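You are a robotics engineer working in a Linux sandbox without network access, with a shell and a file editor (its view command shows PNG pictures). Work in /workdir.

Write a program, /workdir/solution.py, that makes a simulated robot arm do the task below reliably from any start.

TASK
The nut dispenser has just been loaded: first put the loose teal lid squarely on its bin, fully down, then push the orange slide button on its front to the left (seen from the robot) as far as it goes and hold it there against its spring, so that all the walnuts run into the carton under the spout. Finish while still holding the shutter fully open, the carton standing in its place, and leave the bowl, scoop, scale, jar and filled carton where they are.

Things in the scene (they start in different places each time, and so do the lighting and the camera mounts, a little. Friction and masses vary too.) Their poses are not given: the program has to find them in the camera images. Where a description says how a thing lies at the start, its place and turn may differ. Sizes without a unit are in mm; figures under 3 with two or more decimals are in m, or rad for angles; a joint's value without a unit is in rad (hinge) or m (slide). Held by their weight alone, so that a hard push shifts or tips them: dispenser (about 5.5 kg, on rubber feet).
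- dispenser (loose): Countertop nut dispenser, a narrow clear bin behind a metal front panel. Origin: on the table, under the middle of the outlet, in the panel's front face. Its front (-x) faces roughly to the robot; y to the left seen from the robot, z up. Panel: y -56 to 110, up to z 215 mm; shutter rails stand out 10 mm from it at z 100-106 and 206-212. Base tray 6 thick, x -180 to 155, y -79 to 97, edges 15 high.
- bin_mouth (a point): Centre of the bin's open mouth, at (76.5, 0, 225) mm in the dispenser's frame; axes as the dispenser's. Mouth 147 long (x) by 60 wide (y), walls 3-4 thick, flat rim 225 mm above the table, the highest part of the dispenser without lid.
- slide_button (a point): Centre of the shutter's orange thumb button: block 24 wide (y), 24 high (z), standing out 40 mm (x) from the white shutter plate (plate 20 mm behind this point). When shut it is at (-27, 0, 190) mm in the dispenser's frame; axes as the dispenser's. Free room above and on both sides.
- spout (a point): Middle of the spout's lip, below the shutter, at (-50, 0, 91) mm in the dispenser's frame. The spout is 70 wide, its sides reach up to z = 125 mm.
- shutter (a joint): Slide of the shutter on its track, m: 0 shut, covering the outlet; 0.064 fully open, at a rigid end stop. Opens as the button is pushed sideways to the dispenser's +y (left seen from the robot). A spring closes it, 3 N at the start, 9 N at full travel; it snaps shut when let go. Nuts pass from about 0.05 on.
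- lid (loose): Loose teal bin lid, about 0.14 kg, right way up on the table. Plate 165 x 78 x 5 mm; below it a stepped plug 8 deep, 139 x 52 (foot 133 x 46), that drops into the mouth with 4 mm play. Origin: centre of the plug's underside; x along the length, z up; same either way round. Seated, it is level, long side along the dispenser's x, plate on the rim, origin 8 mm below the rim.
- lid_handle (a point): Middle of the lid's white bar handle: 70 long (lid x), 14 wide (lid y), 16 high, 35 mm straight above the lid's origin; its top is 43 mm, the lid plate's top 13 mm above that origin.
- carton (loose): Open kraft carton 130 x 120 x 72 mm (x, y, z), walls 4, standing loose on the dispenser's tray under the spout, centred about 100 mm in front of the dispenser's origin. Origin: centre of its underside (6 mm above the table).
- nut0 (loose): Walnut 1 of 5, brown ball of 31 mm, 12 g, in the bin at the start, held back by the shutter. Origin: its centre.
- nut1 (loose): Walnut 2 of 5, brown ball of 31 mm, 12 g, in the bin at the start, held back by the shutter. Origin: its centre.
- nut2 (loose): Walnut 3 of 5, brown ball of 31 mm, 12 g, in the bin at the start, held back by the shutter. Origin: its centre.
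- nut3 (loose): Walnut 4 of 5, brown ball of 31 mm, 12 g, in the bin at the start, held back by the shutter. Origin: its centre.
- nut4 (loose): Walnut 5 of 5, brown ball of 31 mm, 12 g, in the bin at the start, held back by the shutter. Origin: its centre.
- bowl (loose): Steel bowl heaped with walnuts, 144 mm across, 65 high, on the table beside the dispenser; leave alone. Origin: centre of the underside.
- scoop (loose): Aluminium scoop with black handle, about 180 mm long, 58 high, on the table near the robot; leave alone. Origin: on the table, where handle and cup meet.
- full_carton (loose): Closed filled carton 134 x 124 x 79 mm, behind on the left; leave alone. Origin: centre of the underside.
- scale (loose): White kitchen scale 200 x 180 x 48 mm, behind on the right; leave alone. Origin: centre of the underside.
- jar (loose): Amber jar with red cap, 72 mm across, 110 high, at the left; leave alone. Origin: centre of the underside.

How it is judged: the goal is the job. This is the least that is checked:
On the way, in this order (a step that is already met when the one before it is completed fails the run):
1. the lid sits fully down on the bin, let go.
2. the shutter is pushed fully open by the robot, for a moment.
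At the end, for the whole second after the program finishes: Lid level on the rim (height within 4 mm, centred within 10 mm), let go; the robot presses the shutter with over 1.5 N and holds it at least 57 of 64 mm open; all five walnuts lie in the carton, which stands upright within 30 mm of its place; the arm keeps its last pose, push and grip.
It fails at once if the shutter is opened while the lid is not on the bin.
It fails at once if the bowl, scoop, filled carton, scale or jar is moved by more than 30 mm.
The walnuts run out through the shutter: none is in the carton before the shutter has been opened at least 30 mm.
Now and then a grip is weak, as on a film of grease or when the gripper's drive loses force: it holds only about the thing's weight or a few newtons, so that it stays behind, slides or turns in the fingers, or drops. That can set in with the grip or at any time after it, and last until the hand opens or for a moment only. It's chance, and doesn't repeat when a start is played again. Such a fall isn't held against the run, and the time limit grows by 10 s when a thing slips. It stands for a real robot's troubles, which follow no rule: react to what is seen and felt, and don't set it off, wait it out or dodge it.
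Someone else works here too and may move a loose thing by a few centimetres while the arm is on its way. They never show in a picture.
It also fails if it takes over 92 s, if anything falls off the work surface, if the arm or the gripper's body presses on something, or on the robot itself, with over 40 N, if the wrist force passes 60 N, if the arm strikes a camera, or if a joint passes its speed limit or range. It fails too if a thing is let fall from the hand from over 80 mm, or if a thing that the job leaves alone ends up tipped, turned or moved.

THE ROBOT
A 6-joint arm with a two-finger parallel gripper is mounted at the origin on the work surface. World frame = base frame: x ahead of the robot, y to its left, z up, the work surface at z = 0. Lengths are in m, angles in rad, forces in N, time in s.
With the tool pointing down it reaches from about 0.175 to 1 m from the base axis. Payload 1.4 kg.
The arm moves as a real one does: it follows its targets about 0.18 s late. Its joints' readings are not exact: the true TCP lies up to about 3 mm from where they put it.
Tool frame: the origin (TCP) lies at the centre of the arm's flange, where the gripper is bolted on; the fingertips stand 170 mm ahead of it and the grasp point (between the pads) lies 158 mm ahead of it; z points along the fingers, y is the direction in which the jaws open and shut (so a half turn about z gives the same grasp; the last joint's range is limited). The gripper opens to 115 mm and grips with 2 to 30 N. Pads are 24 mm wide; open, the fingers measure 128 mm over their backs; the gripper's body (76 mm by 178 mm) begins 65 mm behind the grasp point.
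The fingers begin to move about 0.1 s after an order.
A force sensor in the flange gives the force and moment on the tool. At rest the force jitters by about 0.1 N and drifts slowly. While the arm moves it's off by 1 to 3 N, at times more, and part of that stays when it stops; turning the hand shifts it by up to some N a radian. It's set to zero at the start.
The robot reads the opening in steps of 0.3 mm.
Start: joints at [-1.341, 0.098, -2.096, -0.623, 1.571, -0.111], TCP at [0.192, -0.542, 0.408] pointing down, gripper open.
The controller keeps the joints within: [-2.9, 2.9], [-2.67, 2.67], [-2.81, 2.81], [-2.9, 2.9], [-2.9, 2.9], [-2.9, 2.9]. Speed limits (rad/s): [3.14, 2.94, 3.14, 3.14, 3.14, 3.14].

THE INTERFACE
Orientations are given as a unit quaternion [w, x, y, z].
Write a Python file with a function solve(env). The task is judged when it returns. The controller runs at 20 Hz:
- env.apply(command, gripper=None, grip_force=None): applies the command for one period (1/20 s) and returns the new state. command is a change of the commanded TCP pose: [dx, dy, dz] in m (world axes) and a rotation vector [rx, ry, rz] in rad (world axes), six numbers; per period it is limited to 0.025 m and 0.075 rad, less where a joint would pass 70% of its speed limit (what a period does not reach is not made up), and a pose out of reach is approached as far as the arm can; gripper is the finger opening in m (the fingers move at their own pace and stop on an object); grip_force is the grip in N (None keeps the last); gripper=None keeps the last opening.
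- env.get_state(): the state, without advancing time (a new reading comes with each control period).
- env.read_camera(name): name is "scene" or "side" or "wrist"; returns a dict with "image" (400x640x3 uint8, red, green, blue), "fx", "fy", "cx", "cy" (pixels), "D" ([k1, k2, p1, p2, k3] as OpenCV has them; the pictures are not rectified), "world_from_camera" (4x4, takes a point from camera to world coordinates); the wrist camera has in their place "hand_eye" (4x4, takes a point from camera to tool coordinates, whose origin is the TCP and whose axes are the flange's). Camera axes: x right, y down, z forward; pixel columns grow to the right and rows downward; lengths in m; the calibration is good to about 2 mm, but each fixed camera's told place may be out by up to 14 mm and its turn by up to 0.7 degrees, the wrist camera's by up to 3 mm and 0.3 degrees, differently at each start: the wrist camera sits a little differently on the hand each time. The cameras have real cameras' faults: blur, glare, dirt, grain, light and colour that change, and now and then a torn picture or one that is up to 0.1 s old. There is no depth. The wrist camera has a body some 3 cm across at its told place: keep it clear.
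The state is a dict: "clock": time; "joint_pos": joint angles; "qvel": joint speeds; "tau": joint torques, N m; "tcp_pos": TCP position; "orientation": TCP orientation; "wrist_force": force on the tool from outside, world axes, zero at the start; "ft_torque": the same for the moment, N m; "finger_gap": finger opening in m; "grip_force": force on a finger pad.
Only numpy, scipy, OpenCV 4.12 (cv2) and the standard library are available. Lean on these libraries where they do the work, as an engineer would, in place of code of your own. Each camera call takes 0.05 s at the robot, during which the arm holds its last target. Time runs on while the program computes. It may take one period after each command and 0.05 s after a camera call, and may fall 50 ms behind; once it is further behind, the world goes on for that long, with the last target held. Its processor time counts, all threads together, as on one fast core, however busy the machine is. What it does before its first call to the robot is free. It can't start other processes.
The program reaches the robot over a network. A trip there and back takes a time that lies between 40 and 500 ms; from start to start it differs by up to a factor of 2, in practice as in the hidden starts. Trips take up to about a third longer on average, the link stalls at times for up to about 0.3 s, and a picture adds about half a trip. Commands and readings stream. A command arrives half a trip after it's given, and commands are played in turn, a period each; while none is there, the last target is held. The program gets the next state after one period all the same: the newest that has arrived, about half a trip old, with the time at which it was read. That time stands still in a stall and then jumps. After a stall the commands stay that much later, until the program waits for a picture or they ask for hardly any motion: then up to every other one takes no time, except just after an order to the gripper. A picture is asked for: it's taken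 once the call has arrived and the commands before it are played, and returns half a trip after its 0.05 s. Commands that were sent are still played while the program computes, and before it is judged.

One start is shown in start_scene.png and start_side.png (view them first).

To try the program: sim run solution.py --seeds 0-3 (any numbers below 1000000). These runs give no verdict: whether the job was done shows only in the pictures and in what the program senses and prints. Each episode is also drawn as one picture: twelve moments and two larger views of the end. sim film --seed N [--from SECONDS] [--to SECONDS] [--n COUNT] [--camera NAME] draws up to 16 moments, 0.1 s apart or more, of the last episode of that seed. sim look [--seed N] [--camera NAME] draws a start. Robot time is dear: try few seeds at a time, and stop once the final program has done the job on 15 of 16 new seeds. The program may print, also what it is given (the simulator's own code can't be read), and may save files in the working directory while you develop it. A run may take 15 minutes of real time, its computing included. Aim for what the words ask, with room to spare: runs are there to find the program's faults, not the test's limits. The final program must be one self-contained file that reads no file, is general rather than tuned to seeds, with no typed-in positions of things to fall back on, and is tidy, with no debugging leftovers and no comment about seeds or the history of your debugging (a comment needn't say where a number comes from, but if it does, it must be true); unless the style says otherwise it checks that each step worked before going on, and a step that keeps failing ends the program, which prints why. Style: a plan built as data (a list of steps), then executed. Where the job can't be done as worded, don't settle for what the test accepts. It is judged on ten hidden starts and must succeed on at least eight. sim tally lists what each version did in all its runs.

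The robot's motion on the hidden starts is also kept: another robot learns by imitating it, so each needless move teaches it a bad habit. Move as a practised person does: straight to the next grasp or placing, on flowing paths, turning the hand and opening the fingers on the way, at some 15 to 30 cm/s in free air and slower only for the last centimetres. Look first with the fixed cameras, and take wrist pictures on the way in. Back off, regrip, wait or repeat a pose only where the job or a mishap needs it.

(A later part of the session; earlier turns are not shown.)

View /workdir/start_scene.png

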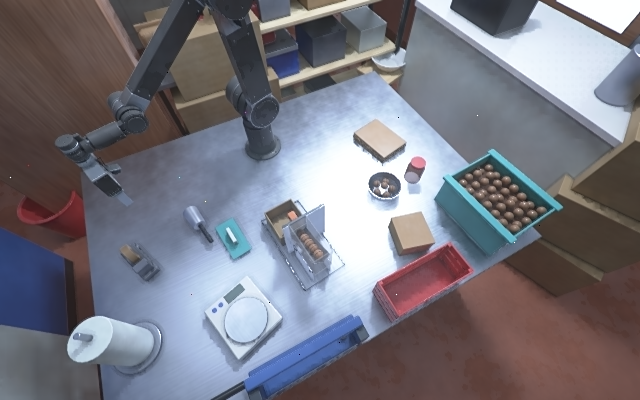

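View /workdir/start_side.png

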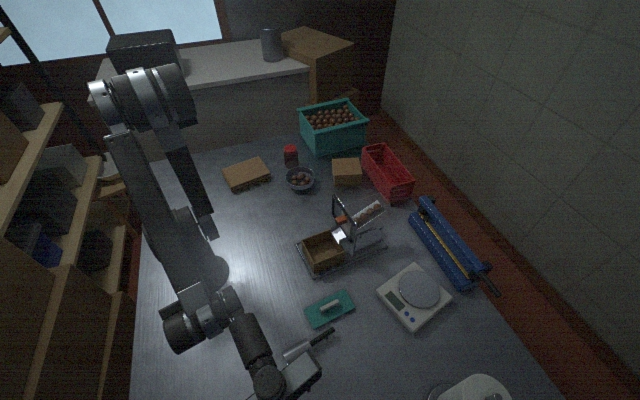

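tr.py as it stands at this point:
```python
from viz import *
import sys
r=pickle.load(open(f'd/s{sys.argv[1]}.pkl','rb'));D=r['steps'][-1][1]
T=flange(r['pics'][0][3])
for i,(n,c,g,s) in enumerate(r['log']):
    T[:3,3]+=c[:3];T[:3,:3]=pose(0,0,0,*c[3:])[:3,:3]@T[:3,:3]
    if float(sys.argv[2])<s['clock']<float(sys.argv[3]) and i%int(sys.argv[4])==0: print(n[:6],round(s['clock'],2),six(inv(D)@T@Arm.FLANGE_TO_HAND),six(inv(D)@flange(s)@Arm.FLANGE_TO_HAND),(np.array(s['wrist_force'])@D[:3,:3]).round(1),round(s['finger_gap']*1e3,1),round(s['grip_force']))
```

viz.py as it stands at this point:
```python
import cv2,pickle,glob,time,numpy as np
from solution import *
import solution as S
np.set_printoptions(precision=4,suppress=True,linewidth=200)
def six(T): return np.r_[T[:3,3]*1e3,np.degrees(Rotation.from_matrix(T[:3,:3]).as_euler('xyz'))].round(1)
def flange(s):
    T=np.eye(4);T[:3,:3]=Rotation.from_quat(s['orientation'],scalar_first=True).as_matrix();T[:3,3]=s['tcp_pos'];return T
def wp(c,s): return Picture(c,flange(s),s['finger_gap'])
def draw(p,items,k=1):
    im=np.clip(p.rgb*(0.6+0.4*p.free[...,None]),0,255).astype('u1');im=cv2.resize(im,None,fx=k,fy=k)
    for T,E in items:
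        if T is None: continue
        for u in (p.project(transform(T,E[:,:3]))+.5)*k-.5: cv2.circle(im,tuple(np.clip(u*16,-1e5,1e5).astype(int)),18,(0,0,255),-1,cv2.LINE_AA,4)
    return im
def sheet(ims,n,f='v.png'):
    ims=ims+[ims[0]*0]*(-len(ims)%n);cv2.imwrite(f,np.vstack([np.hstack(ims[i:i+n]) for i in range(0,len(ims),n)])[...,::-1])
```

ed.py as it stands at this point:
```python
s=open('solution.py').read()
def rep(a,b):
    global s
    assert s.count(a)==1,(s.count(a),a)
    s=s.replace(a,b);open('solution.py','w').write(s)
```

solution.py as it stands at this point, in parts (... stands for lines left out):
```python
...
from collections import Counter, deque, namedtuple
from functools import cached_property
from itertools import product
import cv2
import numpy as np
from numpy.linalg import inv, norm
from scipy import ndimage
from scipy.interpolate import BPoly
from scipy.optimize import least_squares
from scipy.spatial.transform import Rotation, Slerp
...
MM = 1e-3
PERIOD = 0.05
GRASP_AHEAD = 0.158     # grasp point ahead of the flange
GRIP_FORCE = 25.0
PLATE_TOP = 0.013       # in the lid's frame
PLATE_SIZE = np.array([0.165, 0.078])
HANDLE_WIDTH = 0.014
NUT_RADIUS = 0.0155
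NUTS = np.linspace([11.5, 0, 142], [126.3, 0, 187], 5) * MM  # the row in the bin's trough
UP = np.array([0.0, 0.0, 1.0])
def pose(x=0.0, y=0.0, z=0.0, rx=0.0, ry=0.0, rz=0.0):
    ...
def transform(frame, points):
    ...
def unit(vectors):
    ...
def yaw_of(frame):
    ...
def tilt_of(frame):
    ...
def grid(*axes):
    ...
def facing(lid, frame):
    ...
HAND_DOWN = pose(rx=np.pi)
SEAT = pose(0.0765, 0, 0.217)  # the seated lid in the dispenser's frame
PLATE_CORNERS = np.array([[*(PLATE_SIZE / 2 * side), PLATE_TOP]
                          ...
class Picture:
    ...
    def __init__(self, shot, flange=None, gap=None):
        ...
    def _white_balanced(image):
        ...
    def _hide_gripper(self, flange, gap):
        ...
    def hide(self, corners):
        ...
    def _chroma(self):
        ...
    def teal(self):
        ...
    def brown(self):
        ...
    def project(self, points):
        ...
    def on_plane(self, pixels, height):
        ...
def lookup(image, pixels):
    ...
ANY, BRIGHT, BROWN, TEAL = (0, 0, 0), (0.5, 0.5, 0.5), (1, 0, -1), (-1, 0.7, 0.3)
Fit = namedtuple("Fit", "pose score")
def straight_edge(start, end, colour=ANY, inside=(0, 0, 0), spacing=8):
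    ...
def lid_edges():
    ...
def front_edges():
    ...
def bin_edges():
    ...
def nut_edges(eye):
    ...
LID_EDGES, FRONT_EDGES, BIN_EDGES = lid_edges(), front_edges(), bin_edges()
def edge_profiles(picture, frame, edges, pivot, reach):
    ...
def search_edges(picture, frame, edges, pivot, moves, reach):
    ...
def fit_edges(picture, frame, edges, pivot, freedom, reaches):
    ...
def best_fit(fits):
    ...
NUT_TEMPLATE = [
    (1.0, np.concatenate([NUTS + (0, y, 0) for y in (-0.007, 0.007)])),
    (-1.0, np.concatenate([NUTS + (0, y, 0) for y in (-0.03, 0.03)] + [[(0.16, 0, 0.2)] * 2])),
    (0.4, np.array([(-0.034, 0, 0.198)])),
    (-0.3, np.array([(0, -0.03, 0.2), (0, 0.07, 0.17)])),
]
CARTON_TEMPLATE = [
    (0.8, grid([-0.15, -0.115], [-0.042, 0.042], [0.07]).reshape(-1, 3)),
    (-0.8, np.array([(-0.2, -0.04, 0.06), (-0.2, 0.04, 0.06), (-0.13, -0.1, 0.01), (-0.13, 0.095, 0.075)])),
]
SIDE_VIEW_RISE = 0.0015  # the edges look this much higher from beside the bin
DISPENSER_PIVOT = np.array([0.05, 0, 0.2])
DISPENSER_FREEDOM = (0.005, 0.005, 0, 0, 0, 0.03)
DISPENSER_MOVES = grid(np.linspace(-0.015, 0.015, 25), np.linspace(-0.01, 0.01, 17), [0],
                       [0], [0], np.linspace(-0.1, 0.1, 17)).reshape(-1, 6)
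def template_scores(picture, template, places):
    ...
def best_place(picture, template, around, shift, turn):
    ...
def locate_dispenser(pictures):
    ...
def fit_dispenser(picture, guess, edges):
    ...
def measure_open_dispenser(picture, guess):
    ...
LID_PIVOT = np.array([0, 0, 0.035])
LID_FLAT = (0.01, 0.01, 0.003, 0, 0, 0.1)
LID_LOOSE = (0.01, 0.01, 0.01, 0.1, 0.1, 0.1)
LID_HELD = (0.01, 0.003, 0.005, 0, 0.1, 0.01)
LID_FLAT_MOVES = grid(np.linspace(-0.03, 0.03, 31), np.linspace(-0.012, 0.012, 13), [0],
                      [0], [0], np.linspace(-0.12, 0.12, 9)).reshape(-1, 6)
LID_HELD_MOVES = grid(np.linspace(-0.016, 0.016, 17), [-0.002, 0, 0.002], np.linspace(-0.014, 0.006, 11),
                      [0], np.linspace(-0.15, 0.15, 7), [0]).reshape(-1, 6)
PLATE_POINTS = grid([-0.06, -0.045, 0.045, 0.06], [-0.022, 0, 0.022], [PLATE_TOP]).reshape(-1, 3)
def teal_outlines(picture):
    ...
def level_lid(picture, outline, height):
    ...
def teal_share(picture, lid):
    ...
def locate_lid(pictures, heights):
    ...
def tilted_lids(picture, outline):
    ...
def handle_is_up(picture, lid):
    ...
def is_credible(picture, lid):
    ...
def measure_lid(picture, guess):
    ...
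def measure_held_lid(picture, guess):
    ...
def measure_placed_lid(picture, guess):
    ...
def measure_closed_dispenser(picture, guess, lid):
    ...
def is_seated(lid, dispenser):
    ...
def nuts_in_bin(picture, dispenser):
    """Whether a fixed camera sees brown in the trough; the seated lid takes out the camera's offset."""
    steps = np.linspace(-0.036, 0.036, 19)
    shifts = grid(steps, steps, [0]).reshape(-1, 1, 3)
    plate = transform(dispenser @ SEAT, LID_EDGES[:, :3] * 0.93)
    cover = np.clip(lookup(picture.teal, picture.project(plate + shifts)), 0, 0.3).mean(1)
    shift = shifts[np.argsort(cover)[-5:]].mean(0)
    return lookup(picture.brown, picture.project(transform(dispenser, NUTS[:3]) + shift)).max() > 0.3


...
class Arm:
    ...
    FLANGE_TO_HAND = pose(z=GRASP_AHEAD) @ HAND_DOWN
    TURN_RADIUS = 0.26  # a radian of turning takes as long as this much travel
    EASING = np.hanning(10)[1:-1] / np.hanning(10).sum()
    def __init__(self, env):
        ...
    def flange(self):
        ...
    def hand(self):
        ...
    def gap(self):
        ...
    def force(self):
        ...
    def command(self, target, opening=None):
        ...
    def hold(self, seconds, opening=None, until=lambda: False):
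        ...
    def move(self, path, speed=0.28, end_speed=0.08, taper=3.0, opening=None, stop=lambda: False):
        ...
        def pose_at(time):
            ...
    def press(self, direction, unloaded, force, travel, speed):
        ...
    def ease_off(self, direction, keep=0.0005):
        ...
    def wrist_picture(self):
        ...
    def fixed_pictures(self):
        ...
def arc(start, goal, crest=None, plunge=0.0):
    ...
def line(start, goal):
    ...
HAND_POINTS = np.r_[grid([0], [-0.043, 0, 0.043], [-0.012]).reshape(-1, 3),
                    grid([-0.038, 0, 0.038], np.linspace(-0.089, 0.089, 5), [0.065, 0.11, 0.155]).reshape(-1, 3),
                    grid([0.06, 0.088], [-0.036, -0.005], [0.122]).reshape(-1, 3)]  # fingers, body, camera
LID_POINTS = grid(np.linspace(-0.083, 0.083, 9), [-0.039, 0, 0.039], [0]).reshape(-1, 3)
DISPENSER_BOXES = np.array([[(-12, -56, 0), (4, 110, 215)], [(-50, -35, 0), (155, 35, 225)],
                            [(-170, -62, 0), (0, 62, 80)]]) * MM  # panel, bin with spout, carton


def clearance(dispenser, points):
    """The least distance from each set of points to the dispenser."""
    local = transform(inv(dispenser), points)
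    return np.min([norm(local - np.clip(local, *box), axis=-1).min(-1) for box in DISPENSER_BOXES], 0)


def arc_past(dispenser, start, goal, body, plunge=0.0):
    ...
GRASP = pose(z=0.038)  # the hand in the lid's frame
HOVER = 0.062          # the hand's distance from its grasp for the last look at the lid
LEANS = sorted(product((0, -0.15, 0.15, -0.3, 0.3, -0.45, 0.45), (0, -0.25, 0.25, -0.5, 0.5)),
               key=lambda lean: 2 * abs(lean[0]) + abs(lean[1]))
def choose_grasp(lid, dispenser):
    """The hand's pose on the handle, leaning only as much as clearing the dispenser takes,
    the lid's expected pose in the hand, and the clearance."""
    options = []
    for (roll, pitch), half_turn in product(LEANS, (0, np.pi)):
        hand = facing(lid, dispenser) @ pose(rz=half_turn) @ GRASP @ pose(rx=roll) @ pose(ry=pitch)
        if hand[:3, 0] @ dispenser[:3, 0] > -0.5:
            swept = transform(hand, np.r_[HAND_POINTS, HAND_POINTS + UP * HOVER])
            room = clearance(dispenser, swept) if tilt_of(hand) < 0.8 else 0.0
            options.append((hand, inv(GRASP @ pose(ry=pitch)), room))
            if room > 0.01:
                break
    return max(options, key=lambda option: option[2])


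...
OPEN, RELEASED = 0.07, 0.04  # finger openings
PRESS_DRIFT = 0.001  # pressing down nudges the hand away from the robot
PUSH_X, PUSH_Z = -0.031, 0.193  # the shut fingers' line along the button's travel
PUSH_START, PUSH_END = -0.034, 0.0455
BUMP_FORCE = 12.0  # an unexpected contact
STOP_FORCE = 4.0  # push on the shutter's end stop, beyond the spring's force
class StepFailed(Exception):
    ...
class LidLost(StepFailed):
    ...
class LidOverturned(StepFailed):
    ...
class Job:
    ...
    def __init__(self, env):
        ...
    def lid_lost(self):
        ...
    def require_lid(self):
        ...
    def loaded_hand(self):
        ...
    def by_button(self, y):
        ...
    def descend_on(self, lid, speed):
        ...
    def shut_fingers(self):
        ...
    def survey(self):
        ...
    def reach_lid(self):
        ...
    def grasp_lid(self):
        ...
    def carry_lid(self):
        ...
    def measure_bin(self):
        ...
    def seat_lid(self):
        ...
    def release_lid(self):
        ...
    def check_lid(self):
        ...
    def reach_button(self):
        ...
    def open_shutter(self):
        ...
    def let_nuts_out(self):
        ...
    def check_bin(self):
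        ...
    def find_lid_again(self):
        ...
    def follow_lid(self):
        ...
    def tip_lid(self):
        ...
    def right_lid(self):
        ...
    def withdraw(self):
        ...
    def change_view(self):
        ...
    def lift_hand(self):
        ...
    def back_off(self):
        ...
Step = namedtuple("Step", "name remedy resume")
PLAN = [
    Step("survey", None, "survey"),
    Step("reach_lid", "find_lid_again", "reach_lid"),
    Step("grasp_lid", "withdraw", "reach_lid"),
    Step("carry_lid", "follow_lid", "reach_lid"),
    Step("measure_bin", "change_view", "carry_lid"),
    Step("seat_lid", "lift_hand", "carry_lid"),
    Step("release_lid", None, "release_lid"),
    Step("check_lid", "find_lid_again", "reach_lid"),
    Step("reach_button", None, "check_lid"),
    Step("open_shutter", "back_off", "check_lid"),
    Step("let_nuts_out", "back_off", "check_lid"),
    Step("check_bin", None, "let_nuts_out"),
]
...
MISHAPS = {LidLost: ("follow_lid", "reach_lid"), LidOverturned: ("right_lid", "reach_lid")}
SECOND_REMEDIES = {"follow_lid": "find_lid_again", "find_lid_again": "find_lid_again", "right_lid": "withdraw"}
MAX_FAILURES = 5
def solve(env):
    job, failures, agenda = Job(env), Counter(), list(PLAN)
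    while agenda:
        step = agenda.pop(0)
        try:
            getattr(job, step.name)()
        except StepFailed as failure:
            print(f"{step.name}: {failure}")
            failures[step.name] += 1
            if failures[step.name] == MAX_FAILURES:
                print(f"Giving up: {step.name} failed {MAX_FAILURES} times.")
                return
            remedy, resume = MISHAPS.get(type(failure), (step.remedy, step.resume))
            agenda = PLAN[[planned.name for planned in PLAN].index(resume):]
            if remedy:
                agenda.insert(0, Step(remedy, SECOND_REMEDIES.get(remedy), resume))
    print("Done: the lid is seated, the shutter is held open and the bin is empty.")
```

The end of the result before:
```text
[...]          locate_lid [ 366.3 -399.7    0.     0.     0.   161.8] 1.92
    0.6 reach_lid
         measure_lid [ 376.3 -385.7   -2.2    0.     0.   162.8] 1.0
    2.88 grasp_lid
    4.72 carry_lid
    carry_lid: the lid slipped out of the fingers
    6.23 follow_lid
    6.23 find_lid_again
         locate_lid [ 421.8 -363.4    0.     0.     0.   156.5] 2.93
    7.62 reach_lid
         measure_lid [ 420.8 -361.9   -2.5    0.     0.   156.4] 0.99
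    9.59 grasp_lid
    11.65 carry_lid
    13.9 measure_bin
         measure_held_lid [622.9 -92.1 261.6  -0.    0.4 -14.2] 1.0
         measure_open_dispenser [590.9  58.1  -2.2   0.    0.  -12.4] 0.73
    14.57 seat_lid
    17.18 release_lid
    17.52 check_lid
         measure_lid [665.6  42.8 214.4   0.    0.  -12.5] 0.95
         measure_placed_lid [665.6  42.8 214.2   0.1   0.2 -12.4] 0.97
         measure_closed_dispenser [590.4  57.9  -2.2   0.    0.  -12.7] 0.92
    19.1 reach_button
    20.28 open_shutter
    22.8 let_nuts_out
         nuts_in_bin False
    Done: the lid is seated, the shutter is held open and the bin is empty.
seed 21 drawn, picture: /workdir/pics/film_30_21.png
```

```bash
cd /workdir; cp d/s18.pkl d/j18.pkl; python3 tr.py 18 23.9 24.3 1; cat > t7.py <<'E'
from viz import *
ims=[]
for s,k in [(14,0),(14,1),(3,0),(7,0),(8,0),(10,0),(11,0),(13,0)]:
  r=pickle.load(open(f'd/s{s}.pkl','rb'));D=r['steps'][-1][1]
  x=[x for x in r['pics'][2:] if x[1]=='side'][k];p=Picture(x[2])
  steps = np.linspace(-0.036, 0.036, 19);shifts = grid(steps, steps, [0]).reshape(-1, 1, 3);plate = transform(D @ SEAT, LID_EDGES[:, :3] * 0.93)
  cover = np.clip(lookup(p.teal, p.project(plate + shifts)), 0, 0.3).mean(1);shift = shifts[np.argsort(cover)[-5:]].mean(0)
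  u=p.project(transform(D, NUTS) + shift);p0=Picture(r['pics'][1][2]);print(s,shift,lookup(p.brown,u).round(2),lookup(p0.brown,u).round(2))
  c=(u[1]*5).astype(int)
  for q in(p0,p): ims.append(draw(q,[(pose(*shift[0])@D,NUTS),(pose(*shift[0])@D@SEAT,LID_EDGES)],5)[c[1]-180:c[1]+120,c[0]-170:c[0]+230])
sheet(ims,4)
E
python3 t7.py
```

View /workdir/v.png

```text
grasp_ 23.93 [134.3 153.8  47.1  -0.5  -6.8 -84.8] [133.6 156.6  70.1  -0.7  -6.8 -84.8] [ 1.  -0.6 -1.4] 69.9 0
grasp_ 23.97 [134.3 153.7  46.1  -0.5  -6.8 -84.8] [133.6 156.4  65.9  -0.7  -6.9 -84.7] [ 1.4 -0.2 -1.5] 69.9 0
grasp_ 24.02 [134.3 153.7  45.6  -0.5  -6.8 -84.8] [133.6 156.   61.5  -0.6  -6.9 -84.7] [ 0.9 -0.2  0.3] 69.9 0
14 [[-0.0008 -0.0056  0.    ]] [0.   0.01 0.02 0.   0.  ] [0.   0.13 0.45 0.47 0.51]
14 [[-0.0008 -0.0056  0.    ]] [0. 0. 0. 0. 0.] [0.   0.13 0.45 0.47 0.51]
3 [[ 0.0088 -0.0064  0.    ]] [0. 0. 0. 0. 0.] [0.01 0.49 0.51 0.47 0.51]
7 [[-0.0032  0.0104  0.    ]] [0. 0. 0. 0. 0.] [0.   0.47 0.44 0.48 0.49]
8 [[0.0056 0.0048 0.    ]] [0. 0. 0. 0. 0.] [0.04 0.01 0.05 0.06 0.13]
10 [[0.008 0.016 0.   ]] [0. 0. 0. 0. 0.] [0.11 0.54 0.58 0.6  0.61]
11 [[0.0176 0.0088 0.    ]] [0. 0. 0. 0. 0.] [0.12 0.46 0.47 0.52 0.57]
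13 [[-0.0032 -0.0016  0.    ]] [0. 0. 0. 0. 0.] [0.   0.45 0.48 0.5  0.55]
```

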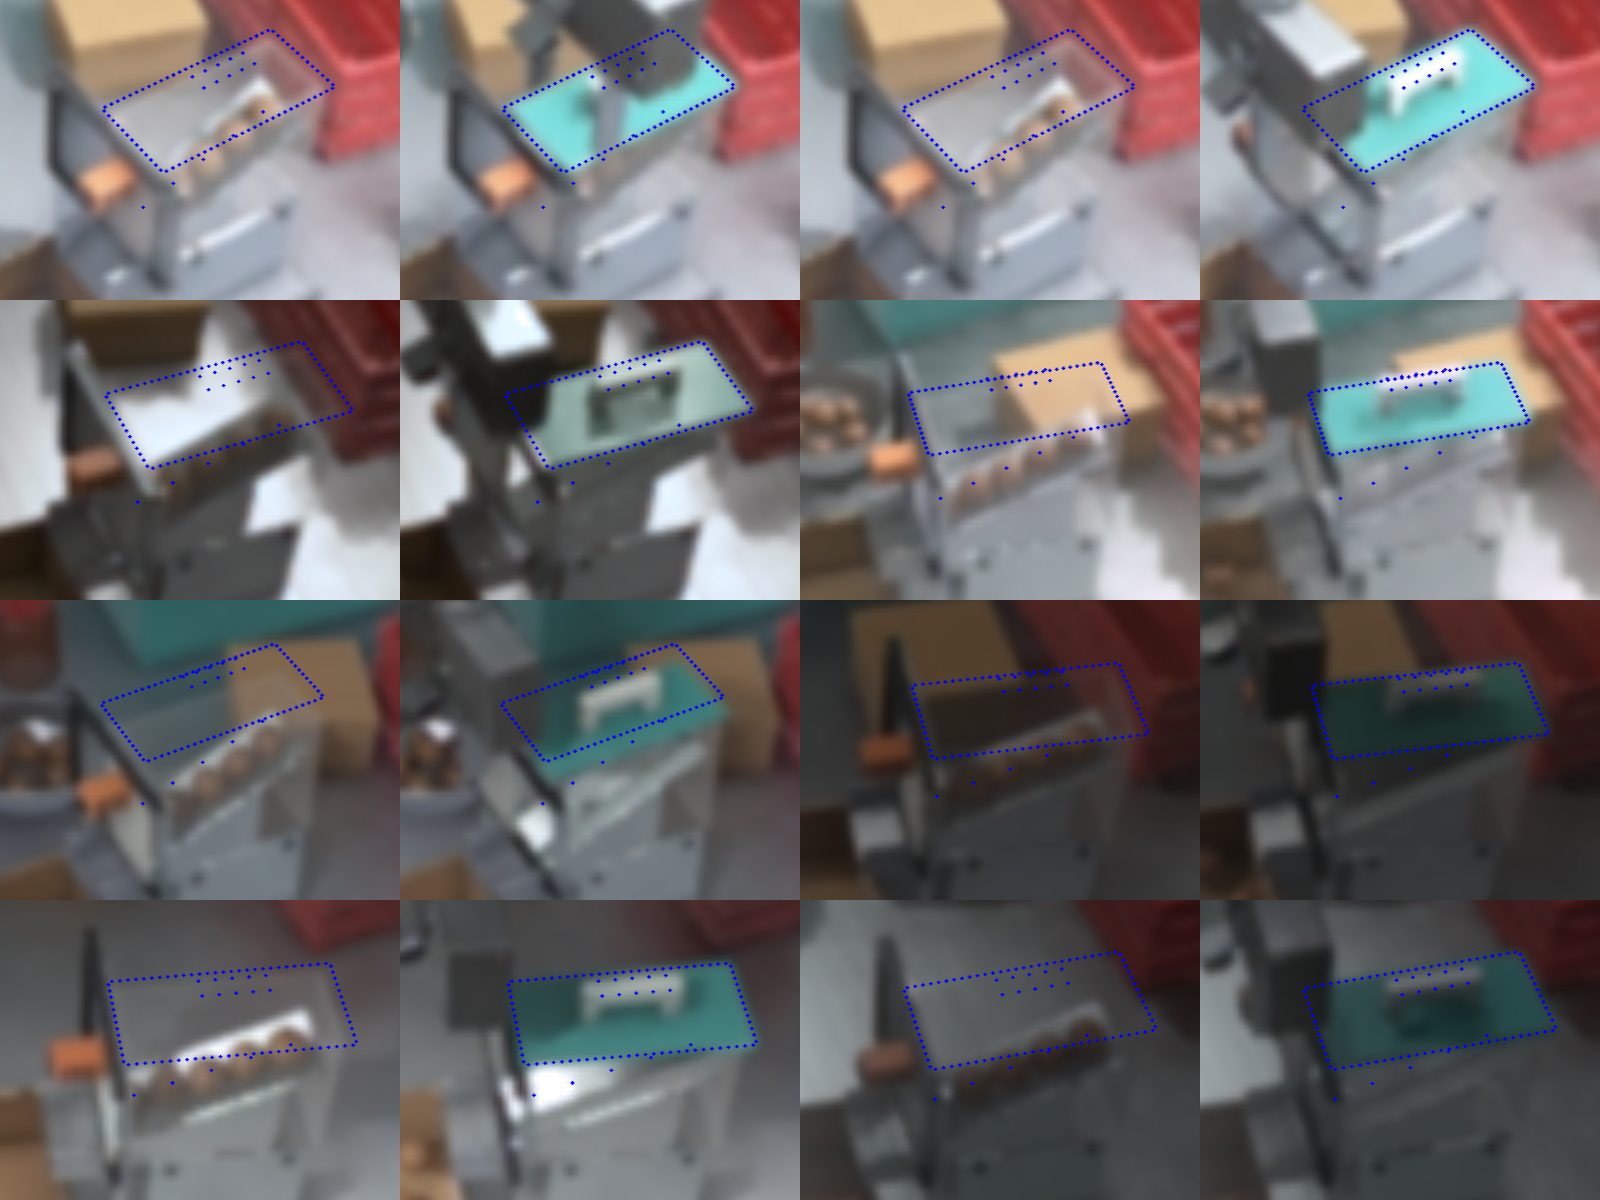

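```bash
cd /workdir; python3 - <<'E'
import ed
from ed import rep
rep('''    return lookup(picture.brown, picture.project(transform(dispenser, NUTS[:3]) + shift)).max() > 0.3''','''    trough = transform(dispenser, NUTS[1:4, None] - np.outer((0, 0.008, 0.016), UP))
    return lookup(picture.brown, picture.project(trough + shift)).max() > 0.2''')
rep('''"""Whether a fixed camera sees brown in the trough; the seated lid takes out the camera's offset."""''','''"""Whether a fixed camera sees brown in the part of the trough that the panel and the lid
    leave in view. The seated lid takes out the camera's offset."""''')
rep("and the bin is empty.","and no walnut shows in the bin.")
rep('''            swept = transform(hand, np.r_[HAND_POINTS, HAND_POINTS + UP * HOVER])
''','''            swept = np.r_[transform(hand, np.r_[HAND_POINTS, HAND_POINTS + UP * HOVER]), forearm_points(hand)]
''')
rep('''def clearance(''','''def forearm_points(hand):
    """The underside of the wrist and forearm, which run from the flange toward the base."""
    flange = transform(hand, UP * GRASP_AHEAD)
    return transform(pose(*flange, rz=np.arctan2(flange[1], flange[0])),
                     grid(np.linspace(-0.18, -0.06, 9), [-0.04, 0, 0.04], [-0.005]).reshape(-1, 3))


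def clearance(''')
E
python3 -c "
from viz import *
for s in [*range(1,18),20,21,'j18']:
  r=pickle.load(open(f'd/s{s}.pkl' if s!='j18' else 'd/j18.pkl','rb'));D=r['steps'][-1][1]
  L=r['steps'][1 if s!='j18' else -1][2];h,_,room=choose_grasp(L,r['steps'][1][1])
  print(s,round(tilt_of(h),2),round(room,3),[(x[0],bool(nuts_in_bin(Picture(x[2]),D))) for x in r['pics'][2:] if x[1]=='side'])
"; sed -n '/^# -* the arm/,$p' solution.py; awk 'length>120' solution.py
```

```text
1 0.01 0.168 [('open_shutter', False)]
2 0.0 0.254 [('open_shutter', False)]
3 0.0 0.178 [('let_nuts_out', False)]
4 0.0 0.153 [('let_nuts_out', False)]
5 0.0 0.298 [('let_nuts_out', False)]
6 0.0 0.244 [('let_nuts_out', False)]
7 0.0 0.343 [('let_nuts_out', False)]
8 0.0 0.314 [('let_nuts_out', False)]
9 0.0 0.185 [('let_nuts_out', False)]
10 0.0 0.086 [('let_nuts_out', False)]
11 0.0 0.113 [('let_nuts_out', False)]
12 0.0 0.285 [('let_nuts_out', False)]
13 0.0 0.206 [('let_nuts_out', False)]
14 0.0 0.161 [('find_lid_again', False), ('let_nuts_out', False)]
15 0.0 0.254 [('let_nuts_out', False)]
16 0.0 0.111 [('find_lid_again', True), ('find_lid_again', True), ('find_lid_again', True), ('find_lid_again', True)]
17 0.0 0.102 [('find_lid_again', True), ('let_nuts_out', False)]
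20 0.0 0.229 [('find_lid_again', True), ('let_nuts_out', False)]
21 0.0 0.312 [('find_lid_again', False), ('let_nuts_out', False)]
j18 0.62 0.022 [('find_lid_again', False)]
# ---------------------------------------------------------------- the arm

class Arm:
    """Moves the hand frame: origin at the grasp point, z up, y along the jaws' travel."""

    FLANGE_TO_HAND = pose(z=GRASP_AHEAD) @ HAND_DOWN
    TURN_RADIUS = 0.26  # a radian of turning takes as long as this much travel
    EASING = np.hanning(10)[1:-1] / np.hanning(10).sum()

    def __init__(self, env):
        self.env = env
        self.state = env.get_state()
        self.target = self.hand
        self.forces = deque([np.array(self.state["wrist_force"])], maxlen=3)

    @property
    def flange(self):
        turn = Rotation.from_quat(self.state["orientation"], scalar_first=True)
        return pose(*self.state["tcp_pos"], *turn.as_rotvec())

    @property
    def hand(self):
        return self.flange @ self.FLANGE_TO_HAND

    @property
    def gap(self):
        return self.state["finger_gap"]

    @property
    def force(self):
        return np.mean(self.forces, 0)

    def command(self, target, opening=None):
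        turn = Rotation.from_matrix(target[:3, :3] @ self.target[:3, :3].T).as_rotvec()
        shift = transform(target, UP * GRASP_AHEAD) - transform(self.target, UP * GRASP_AHEAD)  # of the flange
        self.state = self.env.apply(np.r_[shift, turn], gripper=opening,
                                    grip_force=None if opening is None else GRIP_FORCE)
        self.target = target
        self.forces.append(np.array(self.state["wrist_force"]))

    def hold(self, seconds, opening=None, until=lambda: False):
        for tick in range(round(seconds / PERIOD)):
            self.command(self.target, opening if tick == 0 else None)
            if until():
                return True
        return False

    def move(self, path, speed=0.28, end_speed=0.08, taper=3.0, opening=None, stop=lambda: False):
        """Follow a path smoothly, setting the finger opening on the way. Toward the end the
        speed falls by `taper` m/s per metre. Returns False if `stop` cut the move short."""
        points, turns = path
        steps = np.maximum(norm(np.diff(points, axis=0), axis=1),
                           self.TURN_RADIUS * (turns[1:] * turns[:-1].inv()).magnitude()) + 1e-9
        remaining = steps[::-1].cumsum()[::-1]
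        speeds = np.minimum(speed, end_speed + taper * remaining)
        times = np.r_[0, np.cumsum(steps / speeds)]
        ticks = np.minimum(np.arange(0, times[-1] + len(self.EASING) * PERIOD, PERIOD), times[-1])
        ticks = np.clip(np.convolve(ticks, self.EASING)[1:len(ticks)], 0, times[-1])
        turn_at = Slerp(times, turns)

        def pose_at(time):
            return pose(*(np.interp(time, times, axis) for axis in points.T), *turn_at(time).as_rotvec())

        for index, (time, pace) in enumerate(zip(ticks, np.diff(ticks, prepend=0))):
            self.command(pose_at(time), opening if index == 0 else None)
            if stop():
                if np.interp(time, times[1:], speeds) > 0.16:  # too fast to halt at once
                    for run_out in (0.65, 1.0, 1.15):
                        self.command(pose_at(min(time + run_out * pace, times[-1])))
                return False
        return True

    def press(self, direction, unloaded, force, travel, speed):
        """Creep along a direction until it is resisted by `force`; False if the travel runs out."""
        for _ in range(round(travel / speed / PERIOD)):
            if (unloaded - self.force) @ direction > force:
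                return True
            self.command(pose(*direction * speed * PERIOD) @ self.target)
        return False

    def ease_off(self, direction, keep=0.0005):
        """Cut the target's lead over the hand, which would go on building up force, down to `keep`."""
        lead = (self.target - self.hand)[:3, 3] @ direction
        self.command(pose(*-direction * np.clip(lead - keep, 0, 0.02)) @ self.target)

    def wrist_picture(self):
        """A picture taken once the arm has caught up, so that its pose is known."""
        self.hold(0.8, until=lambda: norm((self.hand - self.target)[:3, 3]) < 0.005
                  and np.abs(self.state["qvel"]).max() < 0.04)
        shot = self.env.read_camera("wrist")
        self.state = self.env.get_state()
        return Picture(shot, self.flange, self.gap)

    def fixed_pictures(self):
        return [Picture(self.env.read_camera(name)) for name in ("scene", "side")]


def arc(start, goal, crest=None, plunge=0.0):
    """A path that leaves upward and arrives downward, drawn toward the height `crest`,
    with its last `plunge` metres straight along the fingers."""
    first, last = start[:3, 3], transform(goal, UP * plunge)
    crest = max(first[2], last[2]) if crest is None else crest
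    controls = np.array([first, [*first[:2], crest], [*last[:2], crest], last])
    share = np.linspace(0, 1, 60)
    points = np.r_[BPoly(controls[:, None], [0, 1])(share), np.linspace(last, goal[:3, 3], 9)[1:]]
    turned = 0.5 - 0.5 * np.cos(np.pi * np.clip((share - 0.06) / 0.84, 0, 1))
    return points, Slerp([0, 1], Rotation.from_matrix([start[:3, :3], goal[:3, :3]]))(np.r_[turned, np.ones(8)])


def line(start, goal):
    share = np.linspace(0, 1, 30)
    return (np.linspace(start[:3, 3], goal[:3, 3], 30),
            Slerp([0, 1], Rotation.from_matrix([start[:3, :3], goal[:3, :3]]))(share))


HAND_POINTS = np.r_[grid([0], [-0.043, 0, 0.043], [-0.012]).reshape(-1, 3),
                    grid([-0.038, 0, 0.038], np.linspace(-0.089, 0.089, 5), [0.065, 0.11, 0.155]).reshape(-1, 3),
                    grid([0.06, 0.088], [-0.036, -0.005], [0.122]).reshape(-1, 3)]  # fingers, body, camera
LID_POINTS = grid(np.linspace(-0.083, 0.083, 9), [-0.039, 0, 0.039], [0]).reshape(-1, 3)
DISPENSER_BOXES = np.array([[(-12, -56, 0), (4, 110, 215)], [(-50, -35, 0), (155, 35, 225)],
                            [(-170, -62, 0), (0, 62, 80)]]) * MM  # panel, bin with spout, carton


def forearm_points(hand):
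    """The underside of the wrist and forearm, which run from the flange toward the base."""
    flange = transform(hand, UP * GRASP_AHEAD)
    return transform(pose(*flange, rz=np.arctan2(flange[1], flange[0])),
                     grid(np.linspace(-0.18, -0.06, 9), [-0.04, 0, 0.04], [-0.005]).reshape(-1, 3))


def clearance(dispenser, points):
    """The least distance from each set of points to the dispenser."""
    local = transform(inv(dispenser), points)
    return np.min([norm(local - np.clip(local, *box), axis=-1).min(-1) for box in DISPENSER_BOXES], 0)


def arc_past(dispenser, start, goal, body, plunge=0.0):
    """The lowest arc on which the body's points keep clear of the dispenser."""
    ends = start, goal @ pose(z=plunge)
    needed = np.minimum(0.05, [0.7 * clearance(dispenser, transform(end, body)) for end in ends])
    for lift in np.arange(0, 0.3, 0.03):
        crest = max(end[2, 3] for end in ends) + lift
        points, turns = arc(*ends, crest)
        room = clearance(dispenser, points[:, None] + body @ turns.as_matrix().transpose(0, 2, 1))
        from_ends = norm(points[:, None, :2] - points[[0, -1], :2], axis=2)
        if np.all(room >= np.minimum(0.05, (needed + 0.15 * from_ends).min(1)) - 1e-4):
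            break
    return arc(start, goal, crest, plunge)


GRASP = pose(z=0.038)  # the hand in the lid's frame
HOVER = 0.062          # the hand's distance from its grasp for the last look at the lid
LEANS = sorted(product((0, -0.15, 0.15, -0.3, 0.3, -0.45, 0.45), (0, -0.25, 0.25, -0.5, 0.5)),
               key=lambda lean: 2 * abs(lean[0]) + abs(lean[1]))


def choose_grasp(lid, dispenser):
    """The hand's pose on the handle, leaning only as much as clearing the dispenser takes,
    the lid's expected pose in the hand, and the clearance."""
    options = []
    for (roll, pitch), half_turn in product(LEANS, (0, np.pi)):
        hand = facing(lid, dispenser) @ pose(rz=half_turn) @ GRASP @ pose(rx=roll) @ pose(ry=pitch)
        if hand[:3, 0] @ dispenser[:3, 0] > -0.5:
            swept = np.r_[transform(hand, np.r_[HAND_POINTS, HAND_POINTS + UP * HOVER]), forearm_points(hand)]
            room = clearance(dispenser, swept) if tilt_of(hand) < 0.8 else 0.0
            options.append((hand, inv(GRASP @ pose(ry=pitch)), room))
            if room > 0.01:
                break
    return max(options, key=lambda option: option[2])


# ---------------------------------------------------------------- the job

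OPEN, RELEASED = 0.07, 0.04  # finger openings
PRESS_DRIFT = 0.001  # pressing down nudges the hand away from the robot
PUSH_X, PUSH_Z = -0.031, 0.193  # the shut fingers' line along the button's travel
PUSH_START, PUSH_END = -0.034, 0.0455
BUMP_FORCE = 12.0  # an unexpected contact
STOP_FORCE = 4.0  # push on the shutter's end stop, beyond the spring's force


class StepFailed(Exception):
    """A step's check did not pass."""


class LidLost(StepFailed):
    """The lid has left the fingers."""


class LidOverturned(StepFailed):
    """The lid lies on its handle."""


class Job:
    """The steps, and what they have found out so far."""

    def __init__(self, env):
        self.arm = Arm(env)
        self.dispenser = self.lid = self.lid_home = self.lid_in_hand = self.spring_force = None
        self.hover = HOVER
        self.view_side = None   # +1 or -1: the side of the bin from which it is measured
        self.other_teal = None  # for each fixed camera, the teal pixels that are not the lid

    def lid_lost(self):
        return self.arm.gap < HANDLE_WIDTH - 0.003

    def require_lid(self):
        if self.lid_lost():
            raise LidLost("the lid slipped out of the fingers")

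    def loaded_hand(self):
        return np.r_[HAND_POINTS, transform(self.lid_in_hand, LID_POINTS)]

    def by_button(self, y):
        """The hand on the button's line. The held lid showed where the camera sees the jaws' middle."""
        middle = np.clip(transform(self.lid_in_hand, LID_PIVOT)[1], -0.003, 0.003)
        return self.dispenser @ pose(PUSH_X, y - middle, PUSH_Z)

    def descend_on(self, lid, speed):
        """Go down to the handle of a lid at this pose; returns that pose as seen from the hand."""
        arm = self.arm
        grasp, in_hand, room = choose_grasp(lid, self.dispenser)
        if room < 0.003:
            raise StepFailed("the hand cannot get at the lid")
        unloaded = arm.force
        if not arm.move(arc_past(self.dispenser, arm.target, grasp, HAND_POINTS, plunge=0.03), speed,
                        end_speed=0.03, stop=lambda: norm(arm.force - unloaded) > BUMP_FORCE):
            arm.ease_off(-UP)
            raise StepFailed("the hand met something")
        return in_hand

    def shut_fingers(self):
        arm = self.arm
        arm.hold(1.5, opening=0.0,
                 until=lambda: arm.gap < HANDLE_WIDTH + 0.002 or arm.state["grip_force"] > 0.8 * GRIP_FORCE)
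        arm.hold(0.1)

    # Steps

    def survey(self):
        pictures = self.arm.fixed_pictures()
        dispenser, lid = locate_dispenser(pictures), locate_lid(pictures, [0.0])
        if dispenser.score < 0.35:
            raise StepFailed("the dispenser is not in sight")
        if lid.score < 0.1:
            raise StepFailed("the lid is not in sight")
        self.dispenser, self.lid = dispenser.pose, lid.pose
        for picture in pictures:
            picture.hide(transform(self.lid, PLATE_CORNERS * 1.5))
        self.other_teal = [picture.teal * picture.free > 0.06 for picture in pictures]

    def reach_lid(self):
        arm = self.arm
        guess = pose(*self.lid[:3, 3], rz=yaw_of(self.lid))
        above = choose_grasp(guess, self.dispenser)[0] @ pose(z=self.hover)
        while clearance(self.dispenser, transform(above, HAND_POINTS)) < 0.01:
            above = pose(z=0.02) @ above
        arm.move(arc_past(self.dispenser, arm.target, above, HAND_POINTS), opening=OPEN)
        for _ in range(2):
            picture = arm.wrist_picture()
            lid = measure_lid(picture, guess)
            upright = handle_is_up(picture, lid.pose)
            if lid.score > 0.6 and upright:
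                break
        if lid.score <= 0.6:
            raise StepFailed("the lid is not under the hand")
        self.lid, self.hover = lid.pose, HOVER
        if self.lid_home is None:  # the untouched lid shows how high this camera sees the table
            self.lid_home = self.lid
            self.dispenser[2, 3] = np.clip(self.lid[2, 3], -0.007, 0.007)
        elif not upright:
            raise LidOverturned("the lid lies upside down")

    def grasp_lid(self):
        arm = self.arm
        self.lid_in_hand = self.descend_on(self.lid, speed=0.15)
        self.shut_fingers()
        if self.lid_lost() or arm.gap > HANDLE_WIDTH + 0.007:
            raise StepFailed("the fingers missed the handle")
        self.view_side = 1 if (inv(self.dispenser) @ arm.target)[1, 3] > -0.02 else -1

    def carry_lid(self):
        """Bring the lid up beside the bin, where the wrist camera sees past it."""
        arm, body = self.arm, self.loaded_hand()
        view = self.dispenser @ pose(0.07, 0.13 * self.view_side, 0.267 - body[:, 2].min())
        arm.move(arc_past(self.dispenser, arm.target, view, body), stop=self.lid_lost)
        self.require_lid()

    def measure_bin(self):
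        """Measure the lid and the bin in one picture, so that the camera's offset cancels."""
        for _ in range(2):
            picture = self.arm.wrist_picture()
            self.require_lid()
            lid = measure_held_lid(picture, self.arm.hand @ self.lid_in_hand)
            picture.hide(transform(lid.pose, PLATE_CORNERS * 1.04))
            dispenser = measure_open_dispenser(picture, self.dispenser)
            if lid.score > 0.6 and dispenser.score > 0.35:
                self.lid_in_hand, self.dispenser = inv(self.arm.hand) @ lid.pose, dispenser.pose
                return
        raise StepFailed("the lid and the bin could not be measured")

    def seat_lid(self):
        arm, seat = self.arm, self.dispenser @ SEAT
        unloaded = arm.force
        goal = seat @ pose(x=-PRESS_DRIFT) @ inv(self.lid_in_hand)
        path = arc_past(self.dispenser, arm.target, goal, self.loaded_hand(), plunge=0.018)
        if arm.move(path, speed=0.2, end_speed=0.014, taper=1.8,
                    stop=lambda: self.lid_lost() or (arm.force - unloaded)[2] > 8):
            arm.press(-UP, arm.force, force=2.5, travel=0.009, speed=0.008)
        arm.ease_off(-UP)
        offset = (arm.hand @ self.lid_in_hand - seat)[:3, 3]
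        if norm(offset[:2]) > 0.03:
            self.require_lid()
        if offset[2] > 0.004 and not self.lid_lost():
            lid = measure_held_lid(arm.wrist_picture(), arm.hand @ self.lid_in_hand)
            if not is_seated(lid.pose, self.dispenser) and not self.lid_lost():
                raise StepFailed("the lid stopped short of its seat")

    def release_lid(self):
        arm = self.arm
        if not arm.hold(1.5, opening=RELEASED, until=lambda: arm.gap > HANDLE_WIDTH + 0.003):
            raise StepFailed("the fingers did not open")

    def check_lid(self):
        """Look at the lid and the button on the way from one to the other."""
        arm = self.arm
        arm.move(arc(arm.target, self.dispenser @ pose(0.0, PUSH_START, 0.295), crest=0.31), speed=0.2)
        for _ in range(2):
            picture = arm.wrist_picture()
            lid = measure_placed_lid(picture, self.dispenser @ SEAT)
            dispenser = measure_closed_dispenser(picture, self.dispenser, facing(lid.pose, self.dispenser))
            if dispenser.score > 0.7:
                self.dispenser = dispenser.pose
            if lid.score > 0.6 and is_seated(lid.pose, self.dispenser):
                return
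        raise StepFailed("the lid is not fully down on the bin")

    def reach_button(self):
        arm = self.arm
        unloaded = arm.force
        if not arm.move(arc(arm.target, self.by_button(PUSH_START), plunge=0.055), speed=0.18, end_speed=0.05,
                        opening=0.0, stop=lambda: norm(arm.force - unloaded) > BUMP_FORCE):
            arm.ease_off(-UP)
            raise StepFailed("the hand met something")

    def open_shutter(self):
        arm, left = self.arm, self.dispenser[:3, 1]
        unloaded, end = arm.force, self.by_button(PUSH_END)
        if not arm.move(line(arm.target, end), speed=0.08, end_speed=0.012,
                        stop=lambda: (unloaded - arm.force) @ left > 17):
            raise StepFailed("the shutter is blocked")
        self.spring_force = arm.force
        at_stop = arm.press(left, self.spring_force, force=2.8, travel=0.01, speed=0.004)
        arm.ease_off(left, keep=0.0015)
        if not at_stop:
            raise StepFailed("the shutter's end stop was not felt")

    def let_nuts_out(self):
        """Keep a light push on the end stop while the walnuts run."""
        arm, left = self.arm, self.dispenser[:3, 1]
        for _ in range(round(1.6 / PERIOD)):
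            shortfall = STOP_FORCE - (self.spring_force - arm.force) @ left
            arm.command(pose(*left * np.clip(0.0004 * shortfall, -0.002, 0.002) * PERIOD) @ arm.target)
        if shortfall > STOP_FORCE + 4 or (self.by_button(PUSH_END) - arm.hand)[:3, 3] @ left > 0.004:
            raise StepFailed("the shutter is not held fully open")

    def check_bin(self):
        if nuts_in_bin(Picture(self.arm.env.read_camera("side")), self.dispenser):
            raise StepFailed("walnuts are still in the bin")

    # Remedies

    def find_lid_again(self):
        arm = self.arm
        if arm.target[2, 3] < 0.25:
            arm.move(line(arm.target, pose(z=0.27 - arm.target[2, 3]) @ arm.target), opening=OPEN)
        arm.hold(0.1, opening=OPEN)
        wrist, fixed = arm.wrist_picture(), arm.fixed_pictures()
        for picture, other in zip(fixed, self.other_teal):
            picture.free[ndimage.binary_dilation(ndimage.binary_opening(other), iterations=3)] = 0
        lid = locate_lid([wrist, *fixed], np.linspace(0, 0.24, 13))
        if lid.score <= 0:
            raise StepFailed("the lid is not in sight")
        self.lid, self.hover = lid.pose, HOVER + 0.04

    def follow_lid(self):
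        """A lid that slipped as the lift began lies where it was; any other has to be looked for."""
        if norm((self.arm.hand @ self.lid_in_hand - self.lid)[:3, 3]) > 0.1:
            self.find_lid_again()

    def tip_lid(self):
        """Nudge the long edge nearer the bin down, so that the other one rises."""
        edge = min(transform(self.lid, PLATE_CORNERS * (0, 0.85, 1)),
                   key=lambda point: norm(point - (self.dispenser @ SEAT)[:3, 3]))
        self.shut_fingers()
        self.descend_on(pose(*edge + 0.005 * UP, rz=yaw_of(self.lid)) @ inv(GRASP), speed=0.08)
        self.lift_hand()

    def right_lid(self):
        """Pinch the overturned lid's raised edge so that it hangs, stand it where it first lay,
        leaning toward its plug, and let it settle that way."""
        if tilt_of(self.lid) < 0.3:
            return self.tip_lid()
        arm = self.arm
        edge = max(transform(self.lid, PLATE_CORNERS * (0, 1, 1)), key=lambda point: point[2])
        to_plug = unit(self.lid[:3, 2] * (1, 1, 0))
        below_edge = GRASP[2, 3] + 0.012
        in_hand = self.descend_on(pose(*edge + 0.012 * to_plug - below_edge * UP, rz=yaw_of(self.lid)), speed=0.08)
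        self.shut_fingers()
        arm.move(line(arm.target, arm.target @ pose(z=0.08)), speed=0.1)
        if arm.gap < 0.003:
            raise StepFailed("the fingers lost the lid's edge")
        side = np.sign(arm.target[:3, 1] @ to_plug)
        self.lid = facing(self.lid_home, arm.target)
        leaning = self.lid @ pose(y=-side * PLATE_SIZE[1] / 2, rx=-side * 0.4) @ pose(z=PLATE_SIZE[1] - below_edge)
        unloaded = arm.force
        arm.move(arc_past(self.dispenser, arm.target, leaning @ inv(in_hand),
                          np.r_[HAND_POINTS, LID_POINTS - 0.07 * UP], plunge=0.14),
                 speed=0.2, end_speed=0.01, stop=lambda: (arm.force - unloaded)[2] > 8)
        self.withdraw()

    def withdraw(self):
        self.arm.hold(0.3, opening=OPEN)
        self.lift_hand()

    def change_view(self):
        self.view_side *= -1

    def lift_hand(self):
        self.arm.move(line(self.arm.target, self.arm.target @ pose(z=0.05)))

    def back_off(self):
        """Let the shutter close gently."""
        past_start = (inv(self.dispenser) @ self.arm.target)[1, 3] - PUSH_START
        self.arm.move(line(self.arm.target, self.arm.target @ pose(0, -past_start, 0.005)), speed=0.1)


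# ---------------------------------------------------------------- the plan

# When a step's check fails, its remedy is run and the plan goes on from the step `resume`.
Step = namedtuple("Step", "name remedy resume")
PLAN = [
    Step("survey", None, "survey"),
    Step("reach_lid", "find_lid_again", "reach_lid"),
    Step("grasp_lid", "withdraw", "reach_lid"),
    Step("carry_lid", "follow_lid", "reach_lid"),
    Step("measure_bin", "change_view", "carry_lid"),
    Step("seat_lid", "lift_hand", "carry_lid"),
    Step("release_lid", None, "release_lid"),
    Step("check_lid", "find_lid_again", "reach_lid"),
    Step("reach_button", None, "check_lid"),
    Step("open_shutter", "back_off", "check_lid"),
    Step("let_nuts_out", "back_off", "check_lid"),
    Step("check_bin", None, "let_nuts_out"),
]
# Mishaps that have their own remedy and step to resume from, whichever step meets them.
MISHAPS = {LidLost: ("follow_lid", "reach_lid"), LidOverturned: ("right_lid", "reach_lid")}
SECOND_REMEDIES = {"follow_lid": "find_lid_again", "find_lid_again": "find_lid_again", "right_lid": "withdraw"}
MAX_FAILURES = 5


def solve(env):
    job, failures, agenda = Job(env), Counter(), list(PLAN)
    while agenda:
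        step = agenda.pop(0)
        try:
            getattr(job, step.name)()
        except StepFailed as failure:
            print(f"{step.name}: {failure}")
            failures[step.name] += 1
            if failures[step.name] == MAX_FAILURES:
                print(f"Giving up: {step.name} failed {MAX_FAILURES} times.")
                return
            remedy, resume = MISHAPS.get(type(failure), (step.remedy, step.resume))
            agenda = PLAN[[planned.name for planned in PLAN].index(resume):]
            if remedy:
                agenda.insert(0, Step(remedy, SECOND_REMEDIES.get(remedy), resume))
    print("Done: the lid is seated, the shutter is held open and no walnut shows in the bin.")
```

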